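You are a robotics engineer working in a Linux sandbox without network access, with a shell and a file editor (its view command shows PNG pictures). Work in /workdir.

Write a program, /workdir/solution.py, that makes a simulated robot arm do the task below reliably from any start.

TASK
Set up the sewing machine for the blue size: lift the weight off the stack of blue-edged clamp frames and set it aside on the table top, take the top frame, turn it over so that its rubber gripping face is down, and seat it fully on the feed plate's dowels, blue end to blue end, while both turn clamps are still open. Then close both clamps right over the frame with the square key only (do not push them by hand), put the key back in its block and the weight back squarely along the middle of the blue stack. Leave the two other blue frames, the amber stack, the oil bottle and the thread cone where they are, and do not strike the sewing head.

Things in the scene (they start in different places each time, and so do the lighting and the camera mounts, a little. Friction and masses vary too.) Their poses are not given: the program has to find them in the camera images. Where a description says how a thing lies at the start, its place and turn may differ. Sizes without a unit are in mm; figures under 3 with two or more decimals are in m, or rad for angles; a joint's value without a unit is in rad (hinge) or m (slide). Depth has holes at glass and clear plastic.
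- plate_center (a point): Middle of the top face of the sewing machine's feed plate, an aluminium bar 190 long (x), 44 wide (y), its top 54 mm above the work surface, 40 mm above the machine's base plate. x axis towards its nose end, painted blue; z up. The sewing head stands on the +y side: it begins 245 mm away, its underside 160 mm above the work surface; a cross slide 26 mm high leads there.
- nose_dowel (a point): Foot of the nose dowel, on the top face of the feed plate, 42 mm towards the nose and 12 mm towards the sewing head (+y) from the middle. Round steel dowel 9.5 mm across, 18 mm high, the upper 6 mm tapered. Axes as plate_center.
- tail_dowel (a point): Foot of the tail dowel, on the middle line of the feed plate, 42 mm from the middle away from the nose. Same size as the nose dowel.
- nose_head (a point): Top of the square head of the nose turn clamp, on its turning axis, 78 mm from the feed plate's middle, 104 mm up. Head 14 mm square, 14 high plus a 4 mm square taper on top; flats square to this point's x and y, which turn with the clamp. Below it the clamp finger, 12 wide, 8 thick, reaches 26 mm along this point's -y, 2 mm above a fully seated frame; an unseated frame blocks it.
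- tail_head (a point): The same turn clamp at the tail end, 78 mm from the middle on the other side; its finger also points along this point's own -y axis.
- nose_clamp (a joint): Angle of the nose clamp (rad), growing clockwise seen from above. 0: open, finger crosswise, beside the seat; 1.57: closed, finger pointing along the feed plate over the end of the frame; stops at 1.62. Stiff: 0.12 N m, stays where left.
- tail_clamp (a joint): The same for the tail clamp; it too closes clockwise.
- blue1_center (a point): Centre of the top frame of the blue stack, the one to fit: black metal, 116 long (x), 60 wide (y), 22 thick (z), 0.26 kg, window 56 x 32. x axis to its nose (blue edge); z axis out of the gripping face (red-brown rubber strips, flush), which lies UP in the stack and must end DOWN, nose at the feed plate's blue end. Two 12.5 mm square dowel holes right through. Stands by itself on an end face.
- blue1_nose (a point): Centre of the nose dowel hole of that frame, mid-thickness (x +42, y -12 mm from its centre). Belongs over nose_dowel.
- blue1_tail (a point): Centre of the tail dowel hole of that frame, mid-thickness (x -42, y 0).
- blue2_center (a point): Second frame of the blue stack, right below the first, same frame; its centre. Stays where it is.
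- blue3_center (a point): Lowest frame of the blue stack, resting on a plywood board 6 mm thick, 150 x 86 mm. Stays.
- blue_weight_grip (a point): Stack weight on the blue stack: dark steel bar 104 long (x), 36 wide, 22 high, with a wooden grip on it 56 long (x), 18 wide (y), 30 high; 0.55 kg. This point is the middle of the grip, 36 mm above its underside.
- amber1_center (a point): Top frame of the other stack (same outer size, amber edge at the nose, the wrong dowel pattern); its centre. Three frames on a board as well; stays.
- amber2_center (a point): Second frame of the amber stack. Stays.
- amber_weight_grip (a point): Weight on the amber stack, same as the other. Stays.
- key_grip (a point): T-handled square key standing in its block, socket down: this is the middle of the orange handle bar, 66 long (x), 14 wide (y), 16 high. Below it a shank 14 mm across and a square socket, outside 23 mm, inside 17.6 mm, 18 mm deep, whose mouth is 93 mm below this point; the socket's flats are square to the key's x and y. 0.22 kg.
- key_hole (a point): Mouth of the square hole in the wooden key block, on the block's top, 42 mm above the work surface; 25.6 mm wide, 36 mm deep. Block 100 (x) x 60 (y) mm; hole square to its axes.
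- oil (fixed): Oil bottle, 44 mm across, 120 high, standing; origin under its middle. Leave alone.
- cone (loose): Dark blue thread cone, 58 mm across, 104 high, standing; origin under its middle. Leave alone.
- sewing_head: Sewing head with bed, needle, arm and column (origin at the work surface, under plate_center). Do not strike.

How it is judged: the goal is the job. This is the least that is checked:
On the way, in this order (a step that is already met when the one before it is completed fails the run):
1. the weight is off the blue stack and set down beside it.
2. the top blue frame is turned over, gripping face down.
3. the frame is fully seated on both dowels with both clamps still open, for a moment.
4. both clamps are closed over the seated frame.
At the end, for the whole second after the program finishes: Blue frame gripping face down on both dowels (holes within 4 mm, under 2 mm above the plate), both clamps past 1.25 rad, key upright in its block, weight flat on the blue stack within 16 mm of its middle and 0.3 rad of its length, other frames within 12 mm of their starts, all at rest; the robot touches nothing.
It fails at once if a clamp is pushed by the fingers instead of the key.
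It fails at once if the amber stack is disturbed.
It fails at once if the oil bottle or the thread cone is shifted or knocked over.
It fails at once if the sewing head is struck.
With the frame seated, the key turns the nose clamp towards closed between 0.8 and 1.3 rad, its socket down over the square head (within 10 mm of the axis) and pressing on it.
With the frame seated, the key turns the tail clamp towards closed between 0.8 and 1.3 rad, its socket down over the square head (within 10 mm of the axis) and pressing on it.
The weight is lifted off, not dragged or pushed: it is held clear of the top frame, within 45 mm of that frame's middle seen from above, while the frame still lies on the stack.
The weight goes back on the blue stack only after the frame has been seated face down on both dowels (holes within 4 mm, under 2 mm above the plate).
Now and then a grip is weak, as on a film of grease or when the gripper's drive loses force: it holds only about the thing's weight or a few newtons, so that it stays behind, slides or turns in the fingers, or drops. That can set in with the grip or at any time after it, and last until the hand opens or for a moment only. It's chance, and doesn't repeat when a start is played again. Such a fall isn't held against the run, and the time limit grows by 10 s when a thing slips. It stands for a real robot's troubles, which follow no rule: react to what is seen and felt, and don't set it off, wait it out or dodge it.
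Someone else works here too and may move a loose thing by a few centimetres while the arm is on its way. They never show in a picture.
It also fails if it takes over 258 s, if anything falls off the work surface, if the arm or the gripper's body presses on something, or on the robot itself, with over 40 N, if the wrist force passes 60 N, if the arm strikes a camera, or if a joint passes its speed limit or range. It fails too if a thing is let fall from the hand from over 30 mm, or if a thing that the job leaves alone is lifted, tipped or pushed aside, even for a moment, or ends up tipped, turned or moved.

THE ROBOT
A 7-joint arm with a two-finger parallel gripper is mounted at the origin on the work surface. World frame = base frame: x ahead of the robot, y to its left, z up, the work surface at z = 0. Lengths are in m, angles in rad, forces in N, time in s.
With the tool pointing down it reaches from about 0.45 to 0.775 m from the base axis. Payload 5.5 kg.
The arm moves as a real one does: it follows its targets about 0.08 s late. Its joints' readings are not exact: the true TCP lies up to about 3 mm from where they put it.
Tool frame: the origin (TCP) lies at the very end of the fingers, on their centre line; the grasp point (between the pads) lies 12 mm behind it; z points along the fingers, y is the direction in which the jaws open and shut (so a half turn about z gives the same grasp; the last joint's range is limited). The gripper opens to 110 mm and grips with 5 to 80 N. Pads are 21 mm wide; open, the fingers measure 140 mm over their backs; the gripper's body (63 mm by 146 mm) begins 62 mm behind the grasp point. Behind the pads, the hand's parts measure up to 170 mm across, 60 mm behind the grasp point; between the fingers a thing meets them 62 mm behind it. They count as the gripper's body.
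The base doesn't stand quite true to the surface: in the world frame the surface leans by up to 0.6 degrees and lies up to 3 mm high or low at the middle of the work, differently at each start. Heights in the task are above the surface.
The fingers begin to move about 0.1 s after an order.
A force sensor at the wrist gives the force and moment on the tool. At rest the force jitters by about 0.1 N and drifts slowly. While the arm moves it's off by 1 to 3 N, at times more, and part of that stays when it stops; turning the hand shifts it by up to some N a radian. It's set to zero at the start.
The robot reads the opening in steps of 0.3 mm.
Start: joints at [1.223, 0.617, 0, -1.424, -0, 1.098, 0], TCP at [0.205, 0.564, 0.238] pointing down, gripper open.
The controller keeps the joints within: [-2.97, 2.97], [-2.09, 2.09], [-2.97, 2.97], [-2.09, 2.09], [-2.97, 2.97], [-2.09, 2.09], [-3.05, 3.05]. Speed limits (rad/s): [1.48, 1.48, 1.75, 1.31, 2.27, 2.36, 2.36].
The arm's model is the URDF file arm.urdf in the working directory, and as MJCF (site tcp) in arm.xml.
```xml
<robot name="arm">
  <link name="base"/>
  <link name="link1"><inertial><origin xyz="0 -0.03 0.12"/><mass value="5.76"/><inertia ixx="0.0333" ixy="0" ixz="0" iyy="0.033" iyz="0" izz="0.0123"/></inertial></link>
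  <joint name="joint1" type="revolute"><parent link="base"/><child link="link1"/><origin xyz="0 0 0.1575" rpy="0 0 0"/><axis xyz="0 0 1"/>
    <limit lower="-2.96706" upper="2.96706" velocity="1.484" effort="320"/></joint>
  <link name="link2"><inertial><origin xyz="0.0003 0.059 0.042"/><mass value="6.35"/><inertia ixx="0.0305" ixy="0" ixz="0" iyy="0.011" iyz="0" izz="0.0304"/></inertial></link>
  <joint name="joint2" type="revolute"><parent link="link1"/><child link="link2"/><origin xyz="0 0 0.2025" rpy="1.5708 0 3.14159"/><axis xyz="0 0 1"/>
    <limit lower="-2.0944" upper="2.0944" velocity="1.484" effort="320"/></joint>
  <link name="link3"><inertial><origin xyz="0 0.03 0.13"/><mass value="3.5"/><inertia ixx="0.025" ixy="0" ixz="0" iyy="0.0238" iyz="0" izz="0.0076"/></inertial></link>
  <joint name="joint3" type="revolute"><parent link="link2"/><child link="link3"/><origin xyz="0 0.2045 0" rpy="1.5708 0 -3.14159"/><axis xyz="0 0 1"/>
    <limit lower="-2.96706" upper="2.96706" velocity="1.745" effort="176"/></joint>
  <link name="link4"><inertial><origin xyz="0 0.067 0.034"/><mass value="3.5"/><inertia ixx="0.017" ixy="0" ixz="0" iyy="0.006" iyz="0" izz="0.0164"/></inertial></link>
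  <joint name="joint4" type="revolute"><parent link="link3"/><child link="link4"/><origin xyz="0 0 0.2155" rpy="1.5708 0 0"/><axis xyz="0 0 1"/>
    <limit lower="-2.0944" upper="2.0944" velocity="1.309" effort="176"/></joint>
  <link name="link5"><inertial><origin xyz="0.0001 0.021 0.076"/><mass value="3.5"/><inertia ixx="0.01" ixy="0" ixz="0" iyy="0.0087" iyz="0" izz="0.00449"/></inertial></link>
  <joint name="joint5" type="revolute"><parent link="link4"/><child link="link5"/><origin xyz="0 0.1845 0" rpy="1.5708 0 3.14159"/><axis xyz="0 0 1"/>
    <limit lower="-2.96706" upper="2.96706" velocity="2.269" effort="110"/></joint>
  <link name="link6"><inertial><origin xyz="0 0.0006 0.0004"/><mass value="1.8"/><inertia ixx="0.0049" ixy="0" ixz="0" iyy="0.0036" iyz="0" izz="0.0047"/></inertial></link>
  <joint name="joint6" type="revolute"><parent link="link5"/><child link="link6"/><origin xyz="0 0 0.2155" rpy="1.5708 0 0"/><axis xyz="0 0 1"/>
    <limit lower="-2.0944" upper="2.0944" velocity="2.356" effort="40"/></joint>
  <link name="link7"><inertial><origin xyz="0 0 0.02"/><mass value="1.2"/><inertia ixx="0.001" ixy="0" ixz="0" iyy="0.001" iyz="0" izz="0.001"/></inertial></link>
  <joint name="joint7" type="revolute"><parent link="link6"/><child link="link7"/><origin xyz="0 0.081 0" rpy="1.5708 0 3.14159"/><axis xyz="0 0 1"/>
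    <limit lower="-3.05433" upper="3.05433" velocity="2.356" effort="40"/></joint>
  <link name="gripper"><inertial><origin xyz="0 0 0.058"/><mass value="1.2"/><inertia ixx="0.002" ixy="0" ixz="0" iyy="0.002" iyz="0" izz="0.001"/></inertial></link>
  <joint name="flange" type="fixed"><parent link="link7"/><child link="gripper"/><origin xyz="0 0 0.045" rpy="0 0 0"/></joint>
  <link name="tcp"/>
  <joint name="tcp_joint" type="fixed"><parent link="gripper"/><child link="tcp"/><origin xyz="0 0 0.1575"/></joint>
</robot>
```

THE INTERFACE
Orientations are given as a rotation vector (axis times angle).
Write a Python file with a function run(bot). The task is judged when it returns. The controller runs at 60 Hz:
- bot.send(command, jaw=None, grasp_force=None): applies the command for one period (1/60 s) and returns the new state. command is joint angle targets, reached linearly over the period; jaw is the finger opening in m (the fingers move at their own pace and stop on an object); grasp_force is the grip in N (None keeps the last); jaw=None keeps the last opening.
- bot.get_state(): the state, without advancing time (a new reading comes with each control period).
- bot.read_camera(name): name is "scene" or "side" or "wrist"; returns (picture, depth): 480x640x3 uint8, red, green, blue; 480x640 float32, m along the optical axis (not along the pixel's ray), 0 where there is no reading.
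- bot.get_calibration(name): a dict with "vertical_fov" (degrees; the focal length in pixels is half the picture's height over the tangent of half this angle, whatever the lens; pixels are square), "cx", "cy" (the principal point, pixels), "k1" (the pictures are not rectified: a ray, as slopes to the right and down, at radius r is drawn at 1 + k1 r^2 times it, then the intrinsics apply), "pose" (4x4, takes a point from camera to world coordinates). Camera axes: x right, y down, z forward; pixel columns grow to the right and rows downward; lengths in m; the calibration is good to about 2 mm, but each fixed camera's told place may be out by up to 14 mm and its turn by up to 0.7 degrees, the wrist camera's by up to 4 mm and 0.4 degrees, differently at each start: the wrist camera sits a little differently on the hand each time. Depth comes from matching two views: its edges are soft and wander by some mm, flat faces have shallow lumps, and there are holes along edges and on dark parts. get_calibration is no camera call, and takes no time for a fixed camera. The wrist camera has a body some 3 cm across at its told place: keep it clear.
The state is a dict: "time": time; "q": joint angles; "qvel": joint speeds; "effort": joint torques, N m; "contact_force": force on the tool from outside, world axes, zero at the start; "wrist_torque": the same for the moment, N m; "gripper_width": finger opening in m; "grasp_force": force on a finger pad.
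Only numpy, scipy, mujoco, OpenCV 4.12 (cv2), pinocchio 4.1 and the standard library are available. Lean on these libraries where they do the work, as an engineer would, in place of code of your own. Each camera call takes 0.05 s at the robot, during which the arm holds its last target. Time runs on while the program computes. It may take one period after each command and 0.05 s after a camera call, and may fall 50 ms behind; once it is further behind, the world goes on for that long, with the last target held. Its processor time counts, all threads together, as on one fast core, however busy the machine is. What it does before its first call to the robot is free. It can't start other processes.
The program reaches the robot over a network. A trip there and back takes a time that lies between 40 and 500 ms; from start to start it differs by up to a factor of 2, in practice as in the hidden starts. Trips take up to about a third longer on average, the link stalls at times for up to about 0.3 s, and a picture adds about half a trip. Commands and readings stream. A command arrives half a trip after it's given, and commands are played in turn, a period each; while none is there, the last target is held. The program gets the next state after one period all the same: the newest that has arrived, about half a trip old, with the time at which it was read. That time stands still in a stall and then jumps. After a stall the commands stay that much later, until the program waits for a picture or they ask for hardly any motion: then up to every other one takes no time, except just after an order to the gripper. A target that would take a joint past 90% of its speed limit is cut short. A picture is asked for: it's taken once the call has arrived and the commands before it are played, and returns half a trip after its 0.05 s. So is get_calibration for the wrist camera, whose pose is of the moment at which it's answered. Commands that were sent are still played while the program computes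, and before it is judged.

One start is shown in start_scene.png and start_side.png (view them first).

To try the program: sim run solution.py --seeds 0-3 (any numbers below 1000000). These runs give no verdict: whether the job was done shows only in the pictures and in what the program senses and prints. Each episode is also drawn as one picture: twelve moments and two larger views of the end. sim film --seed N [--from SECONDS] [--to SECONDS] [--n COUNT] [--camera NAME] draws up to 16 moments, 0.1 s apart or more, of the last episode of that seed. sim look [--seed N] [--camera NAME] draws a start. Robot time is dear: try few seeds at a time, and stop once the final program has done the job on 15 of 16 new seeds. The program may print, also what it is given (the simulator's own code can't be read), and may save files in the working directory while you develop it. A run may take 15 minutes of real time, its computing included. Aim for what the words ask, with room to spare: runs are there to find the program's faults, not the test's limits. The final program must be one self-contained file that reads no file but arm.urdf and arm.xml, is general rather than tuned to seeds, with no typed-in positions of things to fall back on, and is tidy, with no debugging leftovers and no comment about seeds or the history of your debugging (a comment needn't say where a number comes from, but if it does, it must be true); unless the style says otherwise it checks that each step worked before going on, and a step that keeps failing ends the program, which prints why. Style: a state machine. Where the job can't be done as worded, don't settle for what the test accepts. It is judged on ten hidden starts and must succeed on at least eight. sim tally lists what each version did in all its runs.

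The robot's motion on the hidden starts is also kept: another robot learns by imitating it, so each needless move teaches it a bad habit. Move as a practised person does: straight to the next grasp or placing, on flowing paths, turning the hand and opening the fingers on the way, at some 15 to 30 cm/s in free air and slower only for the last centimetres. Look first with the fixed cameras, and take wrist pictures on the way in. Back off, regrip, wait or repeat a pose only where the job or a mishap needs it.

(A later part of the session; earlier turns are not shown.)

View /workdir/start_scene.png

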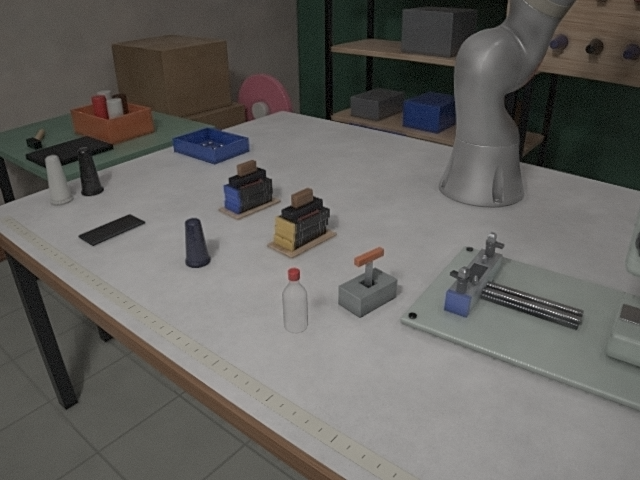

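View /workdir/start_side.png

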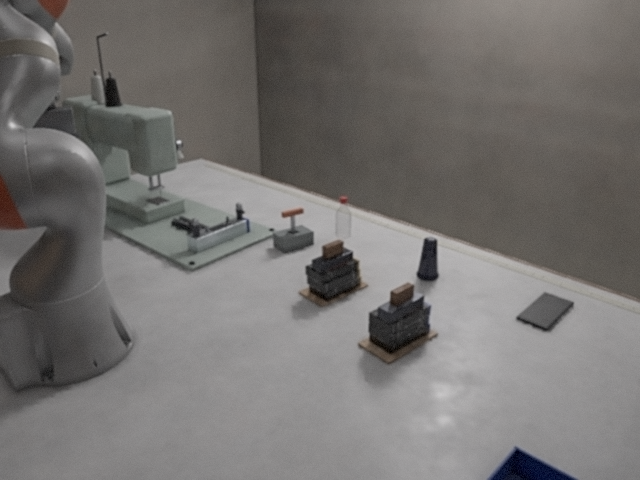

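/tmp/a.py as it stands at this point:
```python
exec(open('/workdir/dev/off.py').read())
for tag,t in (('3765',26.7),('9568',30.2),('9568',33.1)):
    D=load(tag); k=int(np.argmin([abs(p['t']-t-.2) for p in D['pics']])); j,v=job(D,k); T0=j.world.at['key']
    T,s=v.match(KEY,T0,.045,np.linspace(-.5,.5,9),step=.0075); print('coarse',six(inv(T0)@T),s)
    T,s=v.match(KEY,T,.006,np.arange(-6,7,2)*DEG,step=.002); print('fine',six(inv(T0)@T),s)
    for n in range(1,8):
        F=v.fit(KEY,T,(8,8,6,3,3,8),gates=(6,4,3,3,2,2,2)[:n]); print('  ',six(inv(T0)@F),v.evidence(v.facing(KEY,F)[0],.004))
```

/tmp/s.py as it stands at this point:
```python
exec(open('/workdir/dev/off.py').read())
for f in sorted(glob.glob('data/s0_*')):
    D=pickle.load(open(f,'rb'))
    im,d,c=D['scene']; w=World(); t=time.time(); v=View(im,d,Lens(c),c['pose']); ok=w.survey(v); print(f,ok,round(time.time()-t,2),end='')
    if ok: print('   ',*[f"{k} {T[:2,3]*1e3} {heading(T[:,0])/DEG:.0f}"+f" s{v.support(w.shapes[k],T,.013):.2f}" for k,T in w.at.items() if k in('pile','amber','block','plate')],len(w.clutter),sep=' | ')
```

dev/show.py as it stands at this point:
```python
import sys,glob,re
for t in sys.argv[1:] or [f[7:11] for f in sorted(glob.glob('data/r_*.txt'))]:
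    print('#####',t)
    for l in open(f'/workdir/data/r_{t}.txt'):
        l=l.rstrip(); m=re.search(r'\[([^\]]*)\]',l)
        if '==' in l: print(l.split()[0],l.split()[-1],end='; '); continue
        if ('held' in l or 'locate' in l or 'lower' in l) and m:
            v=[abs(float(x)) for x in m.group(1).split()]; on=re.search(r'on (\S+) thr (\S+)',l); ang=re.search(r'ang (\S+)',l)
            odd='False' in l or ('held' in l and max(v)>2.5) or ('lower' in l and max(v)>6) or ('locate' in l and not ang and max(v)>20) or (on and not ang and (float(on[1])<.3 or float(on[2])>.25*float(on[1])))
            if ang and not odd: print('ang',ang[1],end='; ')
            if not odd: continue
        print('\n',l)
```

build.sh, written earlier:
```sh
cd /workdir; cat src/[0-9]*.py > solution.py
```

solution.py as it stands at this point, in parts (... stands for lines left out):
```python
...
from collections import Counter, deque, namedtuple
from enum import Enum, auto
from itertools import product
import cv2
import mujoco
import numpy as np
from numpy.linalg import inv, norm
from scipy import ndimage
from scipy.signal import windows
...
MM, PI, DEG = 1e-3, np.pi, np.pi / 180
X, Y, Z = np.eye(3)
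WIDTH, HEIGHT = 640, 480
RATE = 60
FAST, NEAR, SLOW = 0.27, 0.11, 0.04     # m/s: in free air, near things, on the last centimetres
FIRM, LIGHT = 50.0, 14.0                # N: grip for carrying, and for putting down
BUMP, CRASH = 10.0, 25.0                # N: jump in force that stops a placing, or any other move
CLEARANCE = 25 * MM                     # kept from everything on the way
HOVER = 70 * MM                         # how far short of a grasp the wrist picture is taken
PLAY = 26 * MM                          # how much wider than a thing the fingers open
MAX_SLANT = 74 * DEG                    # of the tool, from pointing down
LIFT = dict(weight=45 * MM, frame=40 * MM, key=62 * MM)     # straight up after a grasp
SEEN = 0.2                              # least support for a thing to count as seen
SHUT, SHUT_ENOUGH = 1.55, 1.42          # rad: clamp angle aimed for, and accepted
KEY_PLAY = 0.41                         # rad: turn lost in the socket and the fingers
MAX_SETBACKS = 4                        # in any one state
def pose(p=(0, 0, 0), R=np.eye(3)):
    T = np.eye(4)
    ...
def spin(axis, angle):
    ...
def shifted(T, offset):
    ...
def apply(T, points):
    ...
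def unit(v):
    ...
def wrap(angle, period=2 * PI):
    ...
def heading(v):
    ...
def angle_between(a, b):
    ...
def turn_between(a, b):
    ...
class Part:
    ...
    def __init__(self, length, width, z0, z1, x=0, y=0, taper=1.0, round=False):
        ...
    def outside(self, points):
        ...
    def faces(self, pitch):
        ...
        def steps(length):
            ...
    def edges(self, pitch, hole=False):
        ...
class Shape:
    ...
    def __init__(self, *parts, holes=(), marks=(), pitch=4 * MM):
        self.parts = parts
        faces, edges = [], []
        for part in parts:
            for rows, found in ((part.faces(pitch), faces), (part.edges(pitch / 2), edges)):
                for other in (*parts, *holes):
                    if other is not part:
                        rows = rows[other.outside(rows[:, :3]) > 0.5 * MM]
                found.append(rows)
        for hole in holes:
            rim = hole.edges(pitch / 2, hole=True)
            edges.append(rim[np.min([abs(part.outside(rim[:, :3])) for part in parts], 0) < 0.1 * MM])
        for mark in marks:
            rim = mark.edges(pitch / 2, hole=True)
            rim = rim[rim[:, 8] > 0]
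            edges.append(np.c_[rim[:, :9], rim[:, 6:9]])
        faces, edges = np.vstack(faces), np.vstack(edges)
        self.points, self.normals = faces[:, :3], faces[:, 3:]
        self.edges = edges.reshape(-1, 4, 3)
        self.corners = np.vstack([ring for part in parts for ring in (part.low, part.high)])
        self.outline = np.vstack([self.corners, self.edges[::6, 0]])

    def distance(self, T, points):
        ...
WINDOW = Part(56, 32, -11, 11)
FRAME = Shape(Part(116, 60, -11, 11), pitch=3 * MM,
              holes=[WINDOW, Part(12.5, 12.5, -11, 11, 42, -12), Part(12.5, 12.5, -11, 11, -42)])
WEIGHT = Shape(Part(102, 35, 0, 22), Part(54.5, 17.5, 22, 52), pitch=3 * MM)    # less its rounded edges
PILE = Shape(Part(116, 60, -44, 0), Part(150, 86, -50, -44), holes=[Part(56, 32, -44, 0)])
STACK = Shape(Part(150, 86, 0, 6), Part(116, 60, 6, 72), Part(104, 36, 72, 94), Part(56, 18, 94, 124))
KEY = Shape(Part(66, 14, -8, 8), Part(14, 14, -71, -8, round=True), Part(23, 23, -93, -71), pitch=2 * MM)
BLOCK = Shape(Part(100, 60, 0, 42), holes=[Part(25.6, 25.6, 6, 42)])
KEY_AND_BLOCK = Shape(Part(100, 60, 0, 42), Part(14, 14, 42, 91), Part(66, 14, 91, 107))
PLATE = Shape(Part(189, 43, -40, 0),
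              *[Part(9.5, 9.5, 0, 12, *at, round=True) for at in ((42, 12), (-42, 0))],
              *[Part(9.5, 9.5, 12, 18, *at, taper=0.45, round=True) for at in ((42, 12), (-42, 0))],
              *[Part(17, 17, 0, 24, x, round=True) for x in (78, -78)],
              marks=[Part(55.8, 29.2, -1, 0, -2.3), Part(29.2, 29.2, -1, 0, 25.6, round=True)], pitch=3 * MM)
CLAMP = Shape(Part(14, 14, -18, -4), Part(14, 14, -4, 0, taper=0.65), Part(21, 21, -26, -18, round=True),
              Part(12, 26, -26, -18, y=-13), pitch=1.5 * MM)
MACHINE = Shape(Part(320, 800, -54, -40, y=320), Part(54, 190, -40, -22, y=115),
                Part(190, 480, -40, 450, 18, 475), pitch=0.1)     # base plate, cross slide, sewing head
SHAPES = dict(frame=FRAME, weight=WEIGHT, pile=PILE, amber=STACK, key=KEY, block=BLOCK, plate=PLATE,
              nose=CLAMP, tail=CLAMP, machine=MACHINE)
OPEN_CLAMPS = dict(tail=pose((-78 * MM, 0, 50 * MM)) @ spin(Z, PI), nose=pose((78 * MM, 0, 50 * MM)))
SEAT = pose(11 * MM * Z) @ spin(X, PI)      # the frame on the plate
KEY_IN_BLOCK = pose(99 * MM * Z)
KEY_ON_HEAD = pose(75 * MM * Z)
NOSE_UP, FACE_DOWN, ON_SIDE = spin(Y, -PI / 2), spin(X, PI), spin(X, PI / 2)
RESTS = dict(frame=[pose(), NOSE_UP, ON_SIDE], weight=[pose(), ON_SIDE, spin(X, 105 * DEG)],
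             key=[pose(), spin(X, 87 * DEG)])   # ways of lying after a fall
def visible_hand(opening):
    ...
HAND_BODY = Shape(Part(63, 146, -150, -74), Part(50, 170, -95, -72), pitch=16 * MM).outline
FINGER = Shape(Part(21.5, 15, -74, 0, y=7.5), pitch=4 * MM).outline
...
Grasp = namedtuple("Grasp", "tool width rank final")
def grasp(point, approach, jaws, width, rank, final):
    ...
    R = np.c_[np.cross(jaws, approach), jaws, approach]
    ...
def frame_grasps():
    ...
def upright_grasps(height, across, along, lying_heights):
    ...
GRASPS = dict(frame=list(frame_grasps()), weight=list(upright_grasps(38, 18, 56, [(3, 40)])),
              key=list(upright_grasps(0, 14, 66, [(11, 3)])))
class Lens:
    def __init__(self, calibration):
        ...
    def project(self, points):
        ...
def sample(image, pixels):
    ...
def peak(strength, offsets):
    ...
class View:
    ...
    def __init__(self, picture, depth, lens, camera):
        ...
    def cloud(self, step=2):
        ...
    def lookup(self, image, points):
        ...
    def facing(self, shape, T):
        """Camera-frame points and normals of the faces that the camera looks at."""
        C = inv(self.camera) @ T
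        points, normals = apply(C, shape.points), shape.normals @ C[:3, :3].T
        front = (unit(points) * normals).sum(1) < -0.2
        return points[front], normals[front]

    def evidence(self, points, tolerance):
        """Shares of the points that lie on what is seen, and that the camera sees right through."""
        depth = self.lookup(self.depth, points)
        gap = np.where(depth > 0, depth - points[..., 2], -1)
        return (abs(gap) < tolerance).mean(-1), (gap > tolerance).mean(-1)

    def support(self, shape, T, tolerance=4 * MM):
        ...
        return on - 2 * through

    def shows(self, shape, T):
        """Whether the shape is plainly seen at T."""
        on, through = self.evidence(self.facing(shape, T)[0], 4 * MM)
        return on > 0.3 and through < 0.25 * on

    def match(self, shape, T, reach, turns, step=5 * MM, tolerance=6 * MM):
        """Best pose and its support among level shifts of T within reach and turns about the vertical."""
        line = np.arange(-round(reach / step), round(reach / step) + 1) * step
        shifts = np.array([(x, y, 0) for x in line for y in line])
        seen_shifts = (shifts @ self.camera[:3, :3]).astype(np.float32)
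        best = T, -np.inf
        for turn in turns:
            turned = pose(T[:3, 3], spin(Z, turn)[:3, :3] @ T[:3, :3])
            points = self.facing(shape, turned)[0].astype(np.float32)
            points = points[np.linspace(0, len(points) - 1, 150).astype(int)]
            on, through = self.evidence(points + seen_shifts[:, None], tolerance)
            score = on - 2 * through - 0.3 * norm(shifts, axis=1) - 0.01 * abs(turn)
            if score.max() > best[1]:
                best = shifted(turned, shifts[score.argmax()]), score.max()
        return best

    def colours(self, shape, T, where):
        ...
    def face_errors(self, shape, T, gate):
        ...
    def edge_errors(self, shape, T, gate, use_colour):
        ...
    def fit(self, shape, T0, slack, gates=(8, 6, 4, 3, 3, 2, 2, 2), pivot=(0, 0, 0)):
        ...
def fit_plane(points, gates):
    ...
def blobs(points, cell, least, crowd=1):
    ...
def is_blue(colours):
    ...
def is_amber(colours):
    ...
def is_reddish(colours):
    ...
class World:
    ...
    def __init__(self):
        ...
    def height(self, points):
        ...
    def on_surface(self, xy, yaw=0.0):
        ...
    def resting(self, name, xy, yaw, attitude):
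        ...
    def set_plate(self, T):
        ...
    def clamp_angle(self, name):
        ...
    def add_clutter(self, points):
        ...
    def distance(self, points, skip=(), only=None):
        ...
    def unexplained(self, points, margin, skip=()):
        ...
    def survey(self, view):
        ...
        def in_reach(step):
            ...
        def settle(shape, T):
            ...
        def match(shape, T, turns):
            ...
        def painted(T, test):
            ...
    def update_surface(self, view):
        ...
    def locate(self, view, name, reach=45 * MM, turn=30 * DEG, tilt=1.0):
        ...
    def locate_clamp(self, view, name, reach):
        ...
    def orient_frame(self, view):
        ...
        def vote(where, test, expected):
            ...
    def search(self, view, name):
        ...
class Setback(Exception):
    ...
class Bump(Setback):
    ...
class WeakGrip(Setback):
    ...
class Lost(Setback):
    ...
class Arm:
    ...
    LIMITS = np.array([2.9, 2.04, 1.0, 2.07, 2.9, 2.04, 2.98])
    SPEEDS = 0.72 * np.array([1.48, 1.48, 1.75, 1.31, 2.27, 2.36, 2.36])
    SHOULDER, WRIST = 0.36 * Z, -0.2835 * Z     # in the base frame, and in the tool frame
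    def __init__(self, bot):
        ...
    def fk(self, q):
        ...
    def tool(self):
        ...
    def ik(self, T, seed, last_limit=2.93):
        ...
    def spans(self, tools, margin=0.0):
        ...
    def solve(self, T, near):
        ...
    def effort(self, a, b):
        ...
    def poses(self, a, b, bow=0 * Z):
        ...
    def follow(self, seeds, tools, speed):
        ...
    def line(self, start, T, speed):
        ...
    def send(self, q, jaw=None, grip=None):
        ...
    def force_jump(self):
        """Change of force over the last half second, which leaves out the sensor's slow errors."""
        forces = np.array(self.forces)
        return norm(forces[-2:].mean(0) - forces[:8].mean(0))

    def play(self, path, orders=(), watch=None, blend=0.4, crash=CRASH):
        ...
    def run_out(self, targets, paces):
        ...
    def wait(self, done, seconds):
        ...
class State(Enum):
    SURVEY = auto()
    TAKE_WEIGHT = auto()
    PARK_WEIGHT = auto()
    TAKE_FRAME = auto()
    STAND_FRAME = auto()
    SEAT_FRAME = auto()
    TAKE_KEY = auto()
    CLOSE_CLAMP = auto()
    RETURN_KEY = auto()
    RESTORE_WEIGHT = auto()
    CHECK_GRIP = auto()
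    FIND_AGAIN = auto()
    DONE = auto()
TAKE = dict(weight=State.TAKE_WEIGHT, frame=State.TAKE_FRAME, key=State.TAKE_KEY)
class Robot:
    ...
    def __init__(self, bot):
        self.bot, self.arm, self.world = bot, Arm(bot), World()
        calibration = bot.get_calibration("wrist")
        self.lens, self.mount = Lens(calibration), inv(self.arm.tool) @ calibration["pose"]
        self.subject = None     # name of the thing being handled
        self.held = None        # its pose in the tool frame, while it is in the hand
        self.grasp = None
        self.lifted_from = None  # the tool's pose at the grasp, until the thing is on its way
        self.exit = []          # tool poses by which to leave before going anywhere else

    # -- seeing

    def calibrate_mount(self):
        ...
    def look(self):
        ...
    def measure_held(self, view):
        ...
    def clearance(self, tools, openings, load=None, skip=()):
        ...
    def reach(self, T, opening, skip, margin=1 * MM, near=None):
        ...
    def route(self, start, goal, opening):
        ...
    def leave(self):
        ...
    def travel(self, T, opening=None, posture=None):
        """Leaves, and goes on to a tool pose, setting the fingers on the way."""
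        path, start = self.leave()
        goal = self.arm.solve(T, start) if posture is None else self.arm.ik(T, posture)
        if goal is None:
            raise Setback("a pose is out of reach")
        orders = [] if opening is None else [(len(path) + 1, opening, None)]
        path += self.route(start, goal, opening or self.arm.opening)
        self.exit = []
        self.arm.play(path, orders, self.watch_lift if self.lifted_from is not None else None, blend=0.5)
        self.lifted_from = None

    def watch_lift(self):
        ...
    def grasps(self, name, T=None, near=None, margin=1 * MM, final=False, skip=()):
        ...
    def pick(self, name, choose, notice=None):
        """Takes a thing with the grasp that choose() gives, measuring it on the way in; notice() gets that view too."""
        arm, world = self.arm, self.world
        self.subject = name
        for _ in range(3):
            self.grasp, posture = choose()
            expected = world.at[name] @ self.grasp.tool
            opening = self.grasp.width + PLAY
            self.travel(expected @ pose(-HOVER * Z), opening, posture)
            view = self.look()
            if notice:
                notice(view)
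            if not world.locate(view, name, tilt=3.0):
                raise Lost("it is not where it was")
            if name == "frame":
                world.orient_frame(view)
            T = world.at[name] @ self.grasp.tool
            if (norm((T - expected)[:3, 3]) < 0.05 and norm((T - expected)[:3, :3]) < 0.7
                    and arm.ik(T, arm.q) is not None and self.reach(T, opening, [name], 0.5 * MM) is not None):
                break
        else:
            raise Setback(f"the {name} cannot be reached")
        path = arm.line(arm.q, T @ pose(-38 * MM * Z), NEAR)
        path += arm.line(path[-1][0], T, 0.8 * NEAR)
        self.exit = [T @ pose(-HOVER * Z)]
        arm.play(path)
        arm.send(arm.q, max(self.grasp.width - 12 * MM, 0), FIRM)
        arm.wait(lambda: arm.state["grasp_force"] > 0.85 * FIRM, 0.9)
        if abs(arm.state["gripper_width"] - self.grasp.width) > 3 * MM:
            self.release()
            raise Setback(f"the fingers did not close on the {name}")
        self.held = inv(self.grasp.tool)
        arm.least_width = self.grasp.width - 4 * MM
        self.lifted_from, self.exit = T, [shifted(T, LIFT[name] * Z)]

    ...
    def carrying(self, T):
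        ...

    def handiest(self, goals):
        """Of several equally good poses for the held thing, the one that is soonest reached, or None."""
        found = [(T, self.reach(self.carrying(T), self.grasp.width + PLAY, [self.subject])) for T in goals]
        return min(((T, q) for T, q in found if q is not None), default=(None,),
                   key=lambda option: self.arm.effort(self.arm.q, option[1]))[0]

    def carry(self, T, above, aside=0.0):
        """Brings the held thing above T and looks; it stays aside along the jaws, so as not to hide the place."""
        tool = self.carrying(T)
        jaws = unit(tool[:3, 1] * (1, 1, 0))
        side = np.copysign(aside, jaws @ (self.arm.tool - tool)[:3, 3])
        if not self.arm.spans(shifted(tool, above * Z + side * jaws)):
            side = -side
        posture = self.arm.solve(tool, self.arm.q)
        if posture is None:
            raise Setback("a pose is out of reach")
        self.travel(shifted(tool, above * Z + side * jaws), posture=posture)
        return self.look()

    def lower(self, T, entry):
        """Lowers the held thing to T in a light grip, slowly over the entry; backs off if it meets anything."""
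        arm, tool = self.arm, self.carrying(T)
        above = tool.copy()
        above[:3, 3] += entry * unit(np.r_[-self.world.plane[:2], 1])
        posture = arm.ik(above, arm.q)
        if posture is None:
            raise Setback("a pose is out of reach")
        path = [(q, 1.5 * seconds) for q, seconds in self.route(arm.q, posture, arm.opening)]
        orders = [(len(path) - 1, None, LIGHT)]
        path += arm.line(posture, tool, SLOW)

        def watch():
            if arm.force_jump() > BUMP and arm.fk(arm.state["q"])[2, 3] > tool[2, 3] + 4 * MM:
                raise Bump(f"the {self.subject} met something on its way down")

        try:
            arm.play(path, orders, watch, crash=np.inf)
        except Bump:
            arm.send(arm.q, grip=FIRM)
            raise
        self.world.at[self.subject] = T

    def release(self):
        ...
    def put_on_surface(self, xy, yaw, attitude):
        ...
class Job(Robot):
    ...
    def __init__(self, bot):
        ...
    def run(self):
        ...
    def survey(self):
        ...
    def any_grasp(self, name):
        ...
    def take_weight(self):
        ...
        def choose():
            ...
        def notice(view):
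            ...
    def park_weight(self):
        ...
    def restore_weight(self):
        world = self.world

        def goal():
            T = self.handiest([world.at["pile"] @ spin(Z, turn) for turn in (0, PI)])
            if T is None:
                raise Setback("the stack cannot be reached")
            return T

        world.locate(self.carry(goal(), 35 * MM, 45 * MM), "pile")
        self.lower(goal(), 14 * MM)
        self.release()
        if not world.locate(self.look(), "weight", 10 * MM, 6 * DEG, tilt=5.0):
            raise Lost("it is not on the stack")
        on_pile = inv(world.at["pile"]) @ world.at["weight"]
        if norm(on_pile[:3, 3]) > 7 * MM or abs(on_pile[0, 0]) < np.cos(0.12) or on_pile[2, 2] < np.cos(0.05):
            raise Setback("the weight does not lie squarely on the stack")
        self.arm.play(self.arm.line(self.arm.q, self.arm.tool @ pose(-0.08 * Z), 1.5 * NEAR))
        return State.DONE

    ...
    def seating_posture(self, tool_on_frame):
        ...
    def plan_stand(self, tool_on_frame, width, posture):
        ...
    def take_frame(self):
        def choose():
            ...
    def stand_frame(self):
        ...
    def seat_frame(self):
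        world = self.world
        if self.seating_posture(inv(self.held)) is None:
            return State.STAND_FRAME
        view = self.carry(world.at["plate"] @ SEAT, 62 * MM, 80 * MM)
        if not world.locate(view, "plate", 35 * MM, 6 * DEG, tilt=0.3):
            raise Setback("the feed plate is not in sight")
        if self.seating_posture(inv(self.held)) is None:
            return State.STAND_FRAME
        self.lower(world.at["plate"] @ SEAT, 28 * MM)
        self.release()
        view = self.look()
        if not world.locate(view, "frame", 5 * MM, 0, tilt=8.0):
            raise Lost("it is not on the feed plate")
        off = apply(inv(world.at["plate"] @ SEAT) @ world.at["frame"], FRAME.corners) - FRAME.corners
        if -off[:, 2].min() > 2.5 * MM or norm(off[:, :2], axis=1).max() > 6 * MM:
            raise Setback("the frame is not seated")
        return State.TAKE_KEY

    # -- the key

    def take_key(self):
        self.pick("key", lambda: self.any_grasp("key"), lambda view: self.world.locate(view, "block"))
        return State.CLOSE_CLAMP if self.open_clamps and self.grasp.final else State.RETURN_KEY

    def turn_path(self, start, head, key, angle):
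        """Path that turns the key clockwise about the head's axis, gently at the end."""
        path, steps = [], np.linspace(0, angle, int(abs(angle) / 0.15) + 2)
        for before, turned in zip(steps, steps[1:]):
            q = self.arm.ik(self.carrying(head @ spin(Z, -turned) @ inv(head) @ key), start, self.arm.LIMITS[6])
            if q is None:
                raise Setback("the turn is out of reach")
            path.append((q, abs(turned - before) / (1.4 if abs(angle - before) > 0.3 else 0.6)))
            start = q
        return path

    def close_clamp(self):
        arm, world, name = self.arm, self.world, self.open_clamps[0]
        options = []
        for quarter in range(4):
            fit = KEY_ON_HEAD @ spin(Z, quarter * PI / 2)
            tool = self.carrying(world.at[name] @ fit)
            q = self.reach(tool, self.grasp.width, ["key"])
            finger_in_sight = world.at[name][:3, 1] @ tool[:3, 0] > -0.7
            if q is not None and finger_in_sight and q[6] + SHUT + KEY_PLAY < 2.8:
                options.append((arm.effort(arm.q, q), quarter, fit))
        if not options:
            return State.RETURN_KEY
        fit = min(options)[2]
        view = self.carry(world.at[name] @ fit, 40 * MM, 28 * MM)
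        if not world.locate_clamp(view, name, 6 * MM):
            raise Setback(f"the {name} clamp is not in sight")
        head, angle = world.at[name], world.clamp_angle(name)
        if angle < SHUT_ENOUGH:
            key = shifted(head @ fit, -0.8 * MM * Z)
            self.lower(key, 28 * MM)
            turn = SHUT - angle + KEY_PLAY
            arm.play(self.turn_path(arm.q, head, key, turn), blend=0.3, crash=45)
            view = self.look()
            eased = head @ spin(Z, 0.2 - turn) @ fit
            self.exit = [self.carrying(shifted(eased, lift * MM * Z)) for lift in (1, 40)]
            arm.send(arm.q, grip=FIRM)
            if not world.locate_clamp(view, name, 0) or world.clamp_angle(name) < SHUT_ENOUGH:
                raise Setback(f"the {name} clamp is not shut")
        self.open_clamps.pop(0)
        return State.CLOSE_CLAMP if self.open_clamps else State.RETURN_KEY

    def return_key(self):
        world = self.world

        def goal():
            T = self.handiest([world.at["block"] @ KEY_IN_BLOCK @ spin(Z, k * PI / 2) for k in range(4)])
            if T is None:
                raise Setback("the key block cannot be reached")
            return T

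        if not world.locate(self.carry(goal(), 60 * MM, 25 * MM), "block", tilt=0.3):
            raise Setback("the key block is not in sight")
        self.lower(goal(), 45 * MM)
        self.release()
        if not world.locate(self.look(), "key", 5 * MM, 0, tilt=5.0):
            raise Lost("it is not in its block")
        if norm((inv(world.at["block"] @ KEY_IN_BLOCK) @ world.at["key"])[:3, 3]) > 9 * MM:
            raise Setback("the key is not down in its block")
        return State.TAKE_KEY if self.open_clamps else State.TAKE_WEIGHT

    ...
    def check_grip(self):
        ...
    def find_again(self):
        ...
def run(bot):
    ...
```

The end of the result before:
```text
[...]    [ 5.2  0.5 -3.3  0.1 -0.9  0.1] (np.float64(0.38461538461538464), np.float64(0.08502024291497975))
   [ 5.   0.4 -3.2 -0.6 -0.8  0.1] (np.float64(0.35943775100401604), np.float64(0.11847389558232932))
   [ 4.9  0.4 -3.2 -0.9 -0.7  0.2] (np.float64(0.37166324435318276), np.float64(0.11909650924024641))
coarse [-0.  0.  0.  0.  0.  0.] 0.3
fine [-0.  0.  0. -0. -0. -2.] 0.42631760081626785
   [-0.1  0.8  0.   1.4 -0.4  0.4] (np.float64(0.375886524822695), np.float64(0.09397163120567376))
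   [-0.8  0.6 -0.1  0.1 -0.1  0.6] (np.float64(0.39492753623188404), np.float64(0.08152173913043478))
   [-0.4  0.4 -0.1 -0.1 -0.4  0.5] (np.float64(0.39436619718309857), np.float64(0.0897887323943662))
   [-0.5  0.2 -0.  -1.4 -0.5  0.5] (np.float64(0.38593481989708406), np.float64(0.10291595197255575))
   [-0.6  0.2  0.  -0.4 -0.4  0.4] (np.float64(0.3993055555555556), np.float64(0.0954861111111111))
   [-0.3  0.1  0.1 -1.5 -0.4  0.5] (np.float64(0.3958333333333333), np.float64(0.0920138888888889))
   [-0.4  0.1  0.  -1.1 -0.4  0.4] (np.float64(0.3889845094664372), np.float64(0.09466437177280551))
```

```bash
cd /workdir; python3 - <<'E'
exec(open('/workdir/dev/ed.py').read())
sub('10','''        faces, edges = np.vstack(faces), np.vstack(edges)
''','''        faces, edges = np.random.default_rng(0).permutation(np.vstack(faces)), np.vstack(edges)
''')
between('30','    def evidence(self','    def match(self','''    def evidence(self, points, tolerance, lenient=True):
        """Shares of the points that lie on what is seen, and that the camera sees right through
        (if lenient, by more than the blur of the depth's edges)."""
        depth = self.lookup(self.depth, points)
        gap = np.where(depth > 0, depth - points[..., 2], -1)
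        through = gap > tolerance
        if lenient:
            through &= self.lookup(self.nearest, points) - points[..., 2] > tolerance
        return (abs(gap) < tolerance).mean(-1), through.mean(-1)

    def support(self, shape, T, tolerance=4 * MM):
        """How well the picture bears out the shape at T: up to 1, and negative if it is not there."""
        on, through = self.evidence(self.facing(shape, T)[0], tolerance)
        return on - 4 * through

    def shows(self, shape, T):
        """Whether the shape is plainly seen at T."""
        on, through = self.evidence(self.facing(shape, T)[0], 4 * MM)
        return on > 0.28 and through < 0.05 * on

''')
sub('30','''            points = self.facing(shape, turned)[0].astype(np.float32)
            points = points[np.linspace(0, len(points) - 1, 150).astype(int)]
            on, through = self.evidence(points + seen_shifts[:, None], tolerance)''','''            points = self.facing(shape, turned)[0][:180].astype(np.float32)
            on, through = self.evidence(points + seen_shifts[:, None], tolerance, lenient=False)''')
sub('50','''        """Change of force over the last half second, which leaves out the sensor's slow errors."""
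        forces = np.array(self.forces)
        return norm(forces[-2:].mean(0) - forces[:8].mean(0))''','''        """Change of force over the last half second, which leaves out the sensor's slow errors;
        0 if the force is easing."""
        forces = np.array(self.forces)
        now, before = forces[-2:].mean(0), forces[:8].mean(0)
        return norm(now - before) if norm(now) > norm(before) - BUMP else 0.0''')
sub('60','''        self.exit = []
        self.arm.play(path, orders, self.watch_lift if self.lifted_from is not None else None, blend=0.5)
        self.lifted_from = None
''','''        origin = self.arm.tool[:3, 3]
        try:
            self.arm.play(path, orders, self.watch_lift if self.lifted_from is not None else None, blend=0.5)
        except Setback:
            gone = norm(self.arm.tool[:3, 3] - origin)
            self.exit = [T for T in self.exit[-1:] if gone < norm(T[:3, 3] - origin)]
            raise
        self.exit, self.lifted_from = [], None
''')
sub('60','world.locate(view, name, tilt=3.0)','world.locate(view, name, tilt=0.3)')
between('60','    def carry(self','    def lower(self','''    def carry(self, T, above, asides=((0, 0),)):
        """Brings the held thing above T and looks. So as not to hide the place, it stops at the nearest
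        of the asides (mm, along the tool's x and y)."""
        arm, tool = self.arm, self.carrying(T)
        level = unit(tool[:3, :2].T * (1, 1, 0))
        stops = [shifted(tool, above * Z + np.array(aside) * MM @ level) for aside in asides]
        stops, posture = [stop for stop in stops if arm.spans(stop)], arm.solve(tool, arm.q)
        if posture is None or not stops:
            raise Setback("a pose is out of reach")
        self.travel(min(stops, key=lambda stop: norm((stop - arm.tool)[:3, 3])), posture=posture)
        return self.look()

''')
sub('60','35 * MM, 45 * MM), "pile")','35 * MM, [(0, 45), (0, -45)]), "pile")')
sub('60','62 * MM, 80 * MM)','62 * MM, [(0, 80), (0, -80)])')
sub('60','self.carry(goal(), 60 * MM, 25 * MM)','self.carry(goal(), 60 * MM, [(25, 0), (0, 25), (0, -25)])')
sub('60','''        view = self.carry(world.at[name] @ fit, 40 * MM, 28 * MM)
''','''        finger = -world.at[name][:3, 1] @ self.carrying(world.at[name] @ fit)[:3, 1]
        view = self.carry(world.at[name] @ fit, 40 * MM, [(26, 0), (8, -28 * np.sign(finger))])
''')
sub('60','''        if not options:
            return State.RETURN_KEY''','''        if not options or not self.key_is_straight():
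            return State.RETURN_KEY''')
sub('60','''        head, angle = world.at[name], world.clamp_angle(name)
''','''        if not self.key_is_straight():
            return State.RETURN_KEY
        head, angle = world.at[name], world.clamp_angle(name)
''')
sub('60','''    def turn_path(''','''    def key_is_straight(self):
        """Whether the key sits well enough in the fingers to turn a clamp."""
        return angle_between(self.held[:3, 2], -Z) < 10 * DEG and self.held[2, 3] < -3 * MM

    def turn_path(''')
sub('60','-0.8 * MM * Z)','-0.7 * MM * Z)')
sub('60','''            if not world.locate_clamp(view, name, 0) or world.clamp_angle(name) < SHUT_ENOUGH:
''','''            if not world.locate_clamp(view, name, 0) or world.clamp_angle(name) < SHUT_ENOUGH:
                on_head = norm((inv(key) @ world.at["key"])[:3, 3]) < 8 * MM
                if weak and on_head:
                    self.release()
''')
sub('60','''            view = self.look()
            eased =''','''            view = self.look()
            weak = arm.state["grasp_force"] < 0.8 * LIGHT or arm.state["gripper_width"] > self.grasp.width + 2 * MM
            eased =''')
E
bash dev/build.sh; python3 /tmp/a.py; python3 /tmp/s.py; rm data/r_*;  sim run dev/rec.py --seeds 6-9; python3 dev/show.py
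```

```text
coarse [ 7.4 -1.3  0.   0.   0.   0. ] 0.13108333333333333
fine [ 8.1  2.7 -0.  -0.   0.   6. ] 0.2755305802265812
   [ 7.8  1.7 -2.5  0.7  0.4  1.1] (np.float64(0.37080536912751677), np.float64(0.0050335570469798654))
   [ 8.1  1.7 -2.6  0.5  0.1  1.4] (np.float64(0.3733108108108108), np.float64(0.005067567567567568))
   [ 7.8  1.8 -2.6  0.3  0.4  1.3] (np.float64(0.36073825503355705), np.float64(0.0050335570469798654))
   [ 7.7  1.9 -2.7  0.3  0.4  1.3] (np.float64(0.3663865546218487), np.float64(0.005042016806722689))
   [ 7.8  1.9 -2.6  0.4  0.2  1.3] (np.float64(0.36824324324324326), np.float64(0.005067567567567568))
   [ 7.8  1.9 -2.6  0.6  0.2  1.3] (np.float64(0.3676222596964587), np.float64(0.00505902192242833))
   [ 7.8  1.9 -2.6  0.6  0.2  1.3] (np.float64(0.3676222596964587), np.float64(0.00505902192242833))
coarse [16.7  1.4 -0.   0.   0.   0. ] 0.10607995816173658
fine [ 9.7 -0.1 -0.   0.  -0.   2. ] 0.2974876033843228
   [ 6.3  0.6 -3.2  1.1 -1.   0.3] (np.float64(0.3969957081545064), np.float64(0.0))
   [ 5.2  0.6 -3.3  0.6 -0.6 -0. ] (np.float64(0.3969298245614035), np.float64(0.0021929824561403508))
   [ 5.4  0.5 -3.2  0.1 -1.1  0.1] (np.float64(0.3695652173913043), np.float64(0.001976284584980237))
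   [ 5.4  0.4 -3.2 -0.7 -1.1  0.1] (np.float64(0.36007827788649704), np.float64(0.0019569471624266144))
   [ 5.5  0.2 -3.2 -1.9 -1.   0.1] (np.float64(0.3697813121272366), np.float64(0.003976143141153081))
   [ 5.2  0.3 -3.2 -0.4 -1.   0. ] (np.float64(0.38735177865612647), np.float64(0.003952569169960474))
   [ 5.   0.3 -3.3 -1.3 -0.9  0.2] (np.float64(0.3757455268389662), np.float64(0.003976143141153081))
coarse [-0.  0.  0.  0.  0.  0.] 0.35000000000000003
fine [-0.  0.  0.  0.  0.  0.] 0.35000000000000003
   [-0.2  0.8 -0.   1.3 -0.5  0.4] (np.float64(0.3688811188811189), np.float64(0.0))
   [-0.9  0.6 -0.  -0.1 -0.2  0.6] (np.float64(0.40176991150442476), np.float64(0.0035398230088495575))
   [-0.6  0.4 -0.1 -0.4 -0.4  0.5] (np.float64(0.3975694444444444), np.float64(0.003472222222222222))
   [-0.5  0.2  0.  -1.5 -0.5  0.6] (np.float64(0.3904109589041096), np.float64(0.0))
   [-0.6  0.2  0.  -1.1 -0.4  0.4] (np.float64(0.39070567986230637), np.float64(0.0034423407917383822))
   [-0.3  0.2  0.  -0.3 -0.5  0.4] (np.float64(0.3993055555555556), np.float64(0.0))
   [-0.4  0.1 -0.  -1.4 -0.5  0.5] (np.float64(0.3876500857632933), np.float64(0.0))
data/s0_0_1331.pkl True 0.57    | amber [ 538.5 -228.4] -5 s0.74 | pile [ 466.5 -394.4] -1 s0.50 | block [688.4  42.4] -16 s0.93 | plate [574.5 205.1] 6 s0.81 | 4
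data/s0_1_1334.pkl True 0.6    | amber [ 534.  -168.3] -23 s0.75 | pile [ 490.8 -380.1] -17 s0.66 | block [590.   20.4] -20 s0.76 | plate [521.7 234.6] -6 s0.85 | 4
data/s0_2_1335.pkl True 0.41    | amber [ 581.8 -164.1] 13 s0.76 | pile [ 471.1 -420.6] -21 s0.67 | block [614.6 -10.2] 23 s0.77 | plate [457.6 211. ] 1 s0.82 | 4
data/s0_3_1330.pkl True 0.54    | amber [ 620.9 -156.5] -31 s0.74 | pile [ 457.7 -376.5] 13 s0.61 | block [652.4  27.8] -19 s0.90 | plate [583.5 221.7] -6 s0.87 | 4
data/s0_4_1913.pkl True 0.52    | amber [ 504.6 -357.6] 11 s0.64 | pile [ 550.2 -189.5] -10 s0.68 | block [703.5  50.3] -19 s0.95 | plate [590.4 236.3] -2 s0.86 | 4
data/s0_5_1914.pkl True 0.5    | amber [ 558.6 -384.7] 34 s0.53 | pile [ 643.9 -194. ] -0 s0.66 | block [691.6 -43.2] 16 s0.89 | plate [500.8 243.9] -1 s0.84 | 4
data/s0_6_1910.pkl True 0.57    | amber [ 550.8 -220.5] -3 s0.76 | pile [ 541.7 -372.6] -14 s0.55 | block [604.7  -2.5] 25 s0.64 | plate [568.6 227.9] -5 s0.87 | 4
data/s0_7_1919.pkl True 0.56    | amber [ 545.6 -190.5] -18 s0.75 | pile [ 483.9 -374.3] 6 s0.59 | block [697.5 -17.9] -3 s0.85 | plate [534. 221.] -4 s0.88 | 4
seed 6: ran (58.64 s, 0.67 s of it while the program computed)
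  peaks (forces smoothed over 0.04 s; joint_speed as a share of its limit): {'wrist_N': 26.75, 'joint_speed': 0.72}
  printed:
    The frame is seated and clamped; key and weight are back.
    tag 5096
seed 7: ran (57.0 s, 1.11 s of it while the program computed)
  peaks (forces smoothed over 0.04 s; joint_speed as a share of its limit): {'wrist_N': 8.91, 'joint_speed': 0.72}
  printed:
    The frame is seated and clamped; key and weight are back.
    tag 6425
seed 8: ran (62.05 s, 1.25 s of it while the program computed)
  peaks (forces smoothed over 0.04 s; joint_speed as a share of its limit): {'wrist_N': 25.64, 'joint_speed': 0.72}
  printed:
    23.4 s, SEAT_FRAME: the grip on the frame is weak
    37.3 s, CLOSE_CLAMP: the key met something on its way down
    The frame is seated and clamped; key and weight are back.
    tag 7045
seed 9: ran (53.04 s, 0.82 s of it while the program computed)
  peaks (forces smoothed over 0.04 s; joint_speed as a share of its limit): {'wrist_N': 21.49, 'joint_speed': 0.72}
  printed:
    The frame is seated and clamped; key and weight are back.
    tag 3765
seed 6 drawn, picture: /workdir/pics/film_29_6.png
seed 7 drawn, picture: /workdir/pics/film_29_7.png
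seed 8 drawn, picture: /workdir/pics/film_29_8.png
seed 9 drawn, picture: /workdir/pics/film_29_9.png
4 run
##### 3765
0.0 SURVEY; 0.0 TAKE_WEIGHT; 6.3 PARK_WEIGHT; 9.2 TAKE_FRAME; 12.6 STAND_FRAME; 16.3 TAKE_FRAME; 20.4 SEAT_FRAME; 24.9 TAKE_KEY; 28.9 CLOSE_CLAMP; ang 0.14; ang 1.55; 34.5 CLOSE_CLAMP; ang 0.11; ang 1.53; 40.1 RETURN_KEY; 44.2 TAKE_WEIGHT; 47.8 RESTORE_WEIGHT; 
 low grip: []
##### 5096
0.0 SURVEY; 0.0 TAKE_WEIGHT; 6.7 PARK_WEIGHT; 
    8.4   held [ 0.4  0.1 -5.7 -0.1 -0.3  0.1] on 0.57 thr 0.00 12ms
9.9 TAKE_FRAME; 14.2 STAND_FRAME; 
   16.7   held [ 0.6 -0.  -5.1 -0.1 -3.2  0. ] on 0.67 thr 0.00 29ms
18.5 TAKE_FRAME; 22.8 SEAT_FRAME; 27.5 TAKE_KEY; 32.2 CLOSE_CLAMP; ang 0.25; ang 1.58; 38.6 CLOSE_CLAMP; ang 0.07; ang 1.51; 44.0 RETURN_KEY; 48.6 TAKE_WEIGHT; 
   50.6   locate pile False [0. 0. 0. 0. 0. 0.] on 0.19 thr 0.06 37ms
52.7 RESTORE_WEIGHT; 
 low grip: [(15.5, 22), (15.6, 20)]
##### 6425
0.0 SURVEY; 0.0 TAKE_WEIGHT; 7.2 PARK_WEIGHT; 10.2 TAKE_FRAME; 13.6 STAND_FRAME; 17.5 TAKE_FRAME; 21.8 SEAT_FRAME; 26.5 TAKE_KEY; 30.6 CLOSE_CLAMP; ang 0.19; ang 1.54; 36.5 CLOSE_CLAMP; ang 0.15; ang 1.52; 42.0 RETURN_KEY; 46.5 TAKE_WEIGHT; 51.4 RESTORE_WEIGHT; 
 low grip: []
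##### 7045
0.0 SURVEY; 0.0 TAKE_WEIGHT; 
    4.9   locate amber True [-3.8 -0.8  2.7  0.   0.  -0. ] on 0.25 thr 0.00 60ms
6.9 PARK_WEIGHT; 9.9 TAKE_FRAME; 
    9.9    plan_stand 191ms
13.5 STAND_FRAME; 17.8 TAKE_FRAME; 22.9 SEAT_FRAME; 23.4 CHECK_GRIP; 
   23.4   held [-4.8 -0.1  0.2  0.  -0.4  0. ] on 0.70 thr 0.00 24ms
23.4 SEAT_FRAME; 28.8 TAKE_KEY; 32.8 CLOSE_CLAMP; ang 0.03; 37.3 CLOSE_CLAMP; ang 0.03; ang 1.53; 41.9 CLOSE_CLAMP; ang -0.12; ang 1.51; 47.9 RETURN_KEY; 52.0 TAKE_WEIGHT; 56.2 RESTORE_WEIGHT; 
 low grip: [(14.7, 31), (14.8, 31), (14.9, 31), (15.0, 31), (15.1, 31), (15.2, 31), (15.3, 31), (15.4, 31), (15.5, 31), (15.6, 31), (15.7, 31), (15.8, 31), (15.9, 31), (16.0, 31), (16.1, 31), (16.2, 31), (16.3, 31), (16.6, 31), (16.7, 31), (16.8, 31), (16.9, 31), (23.1, 38), (23.2, 20), (23.3, 20), (23.4, 20)]
```

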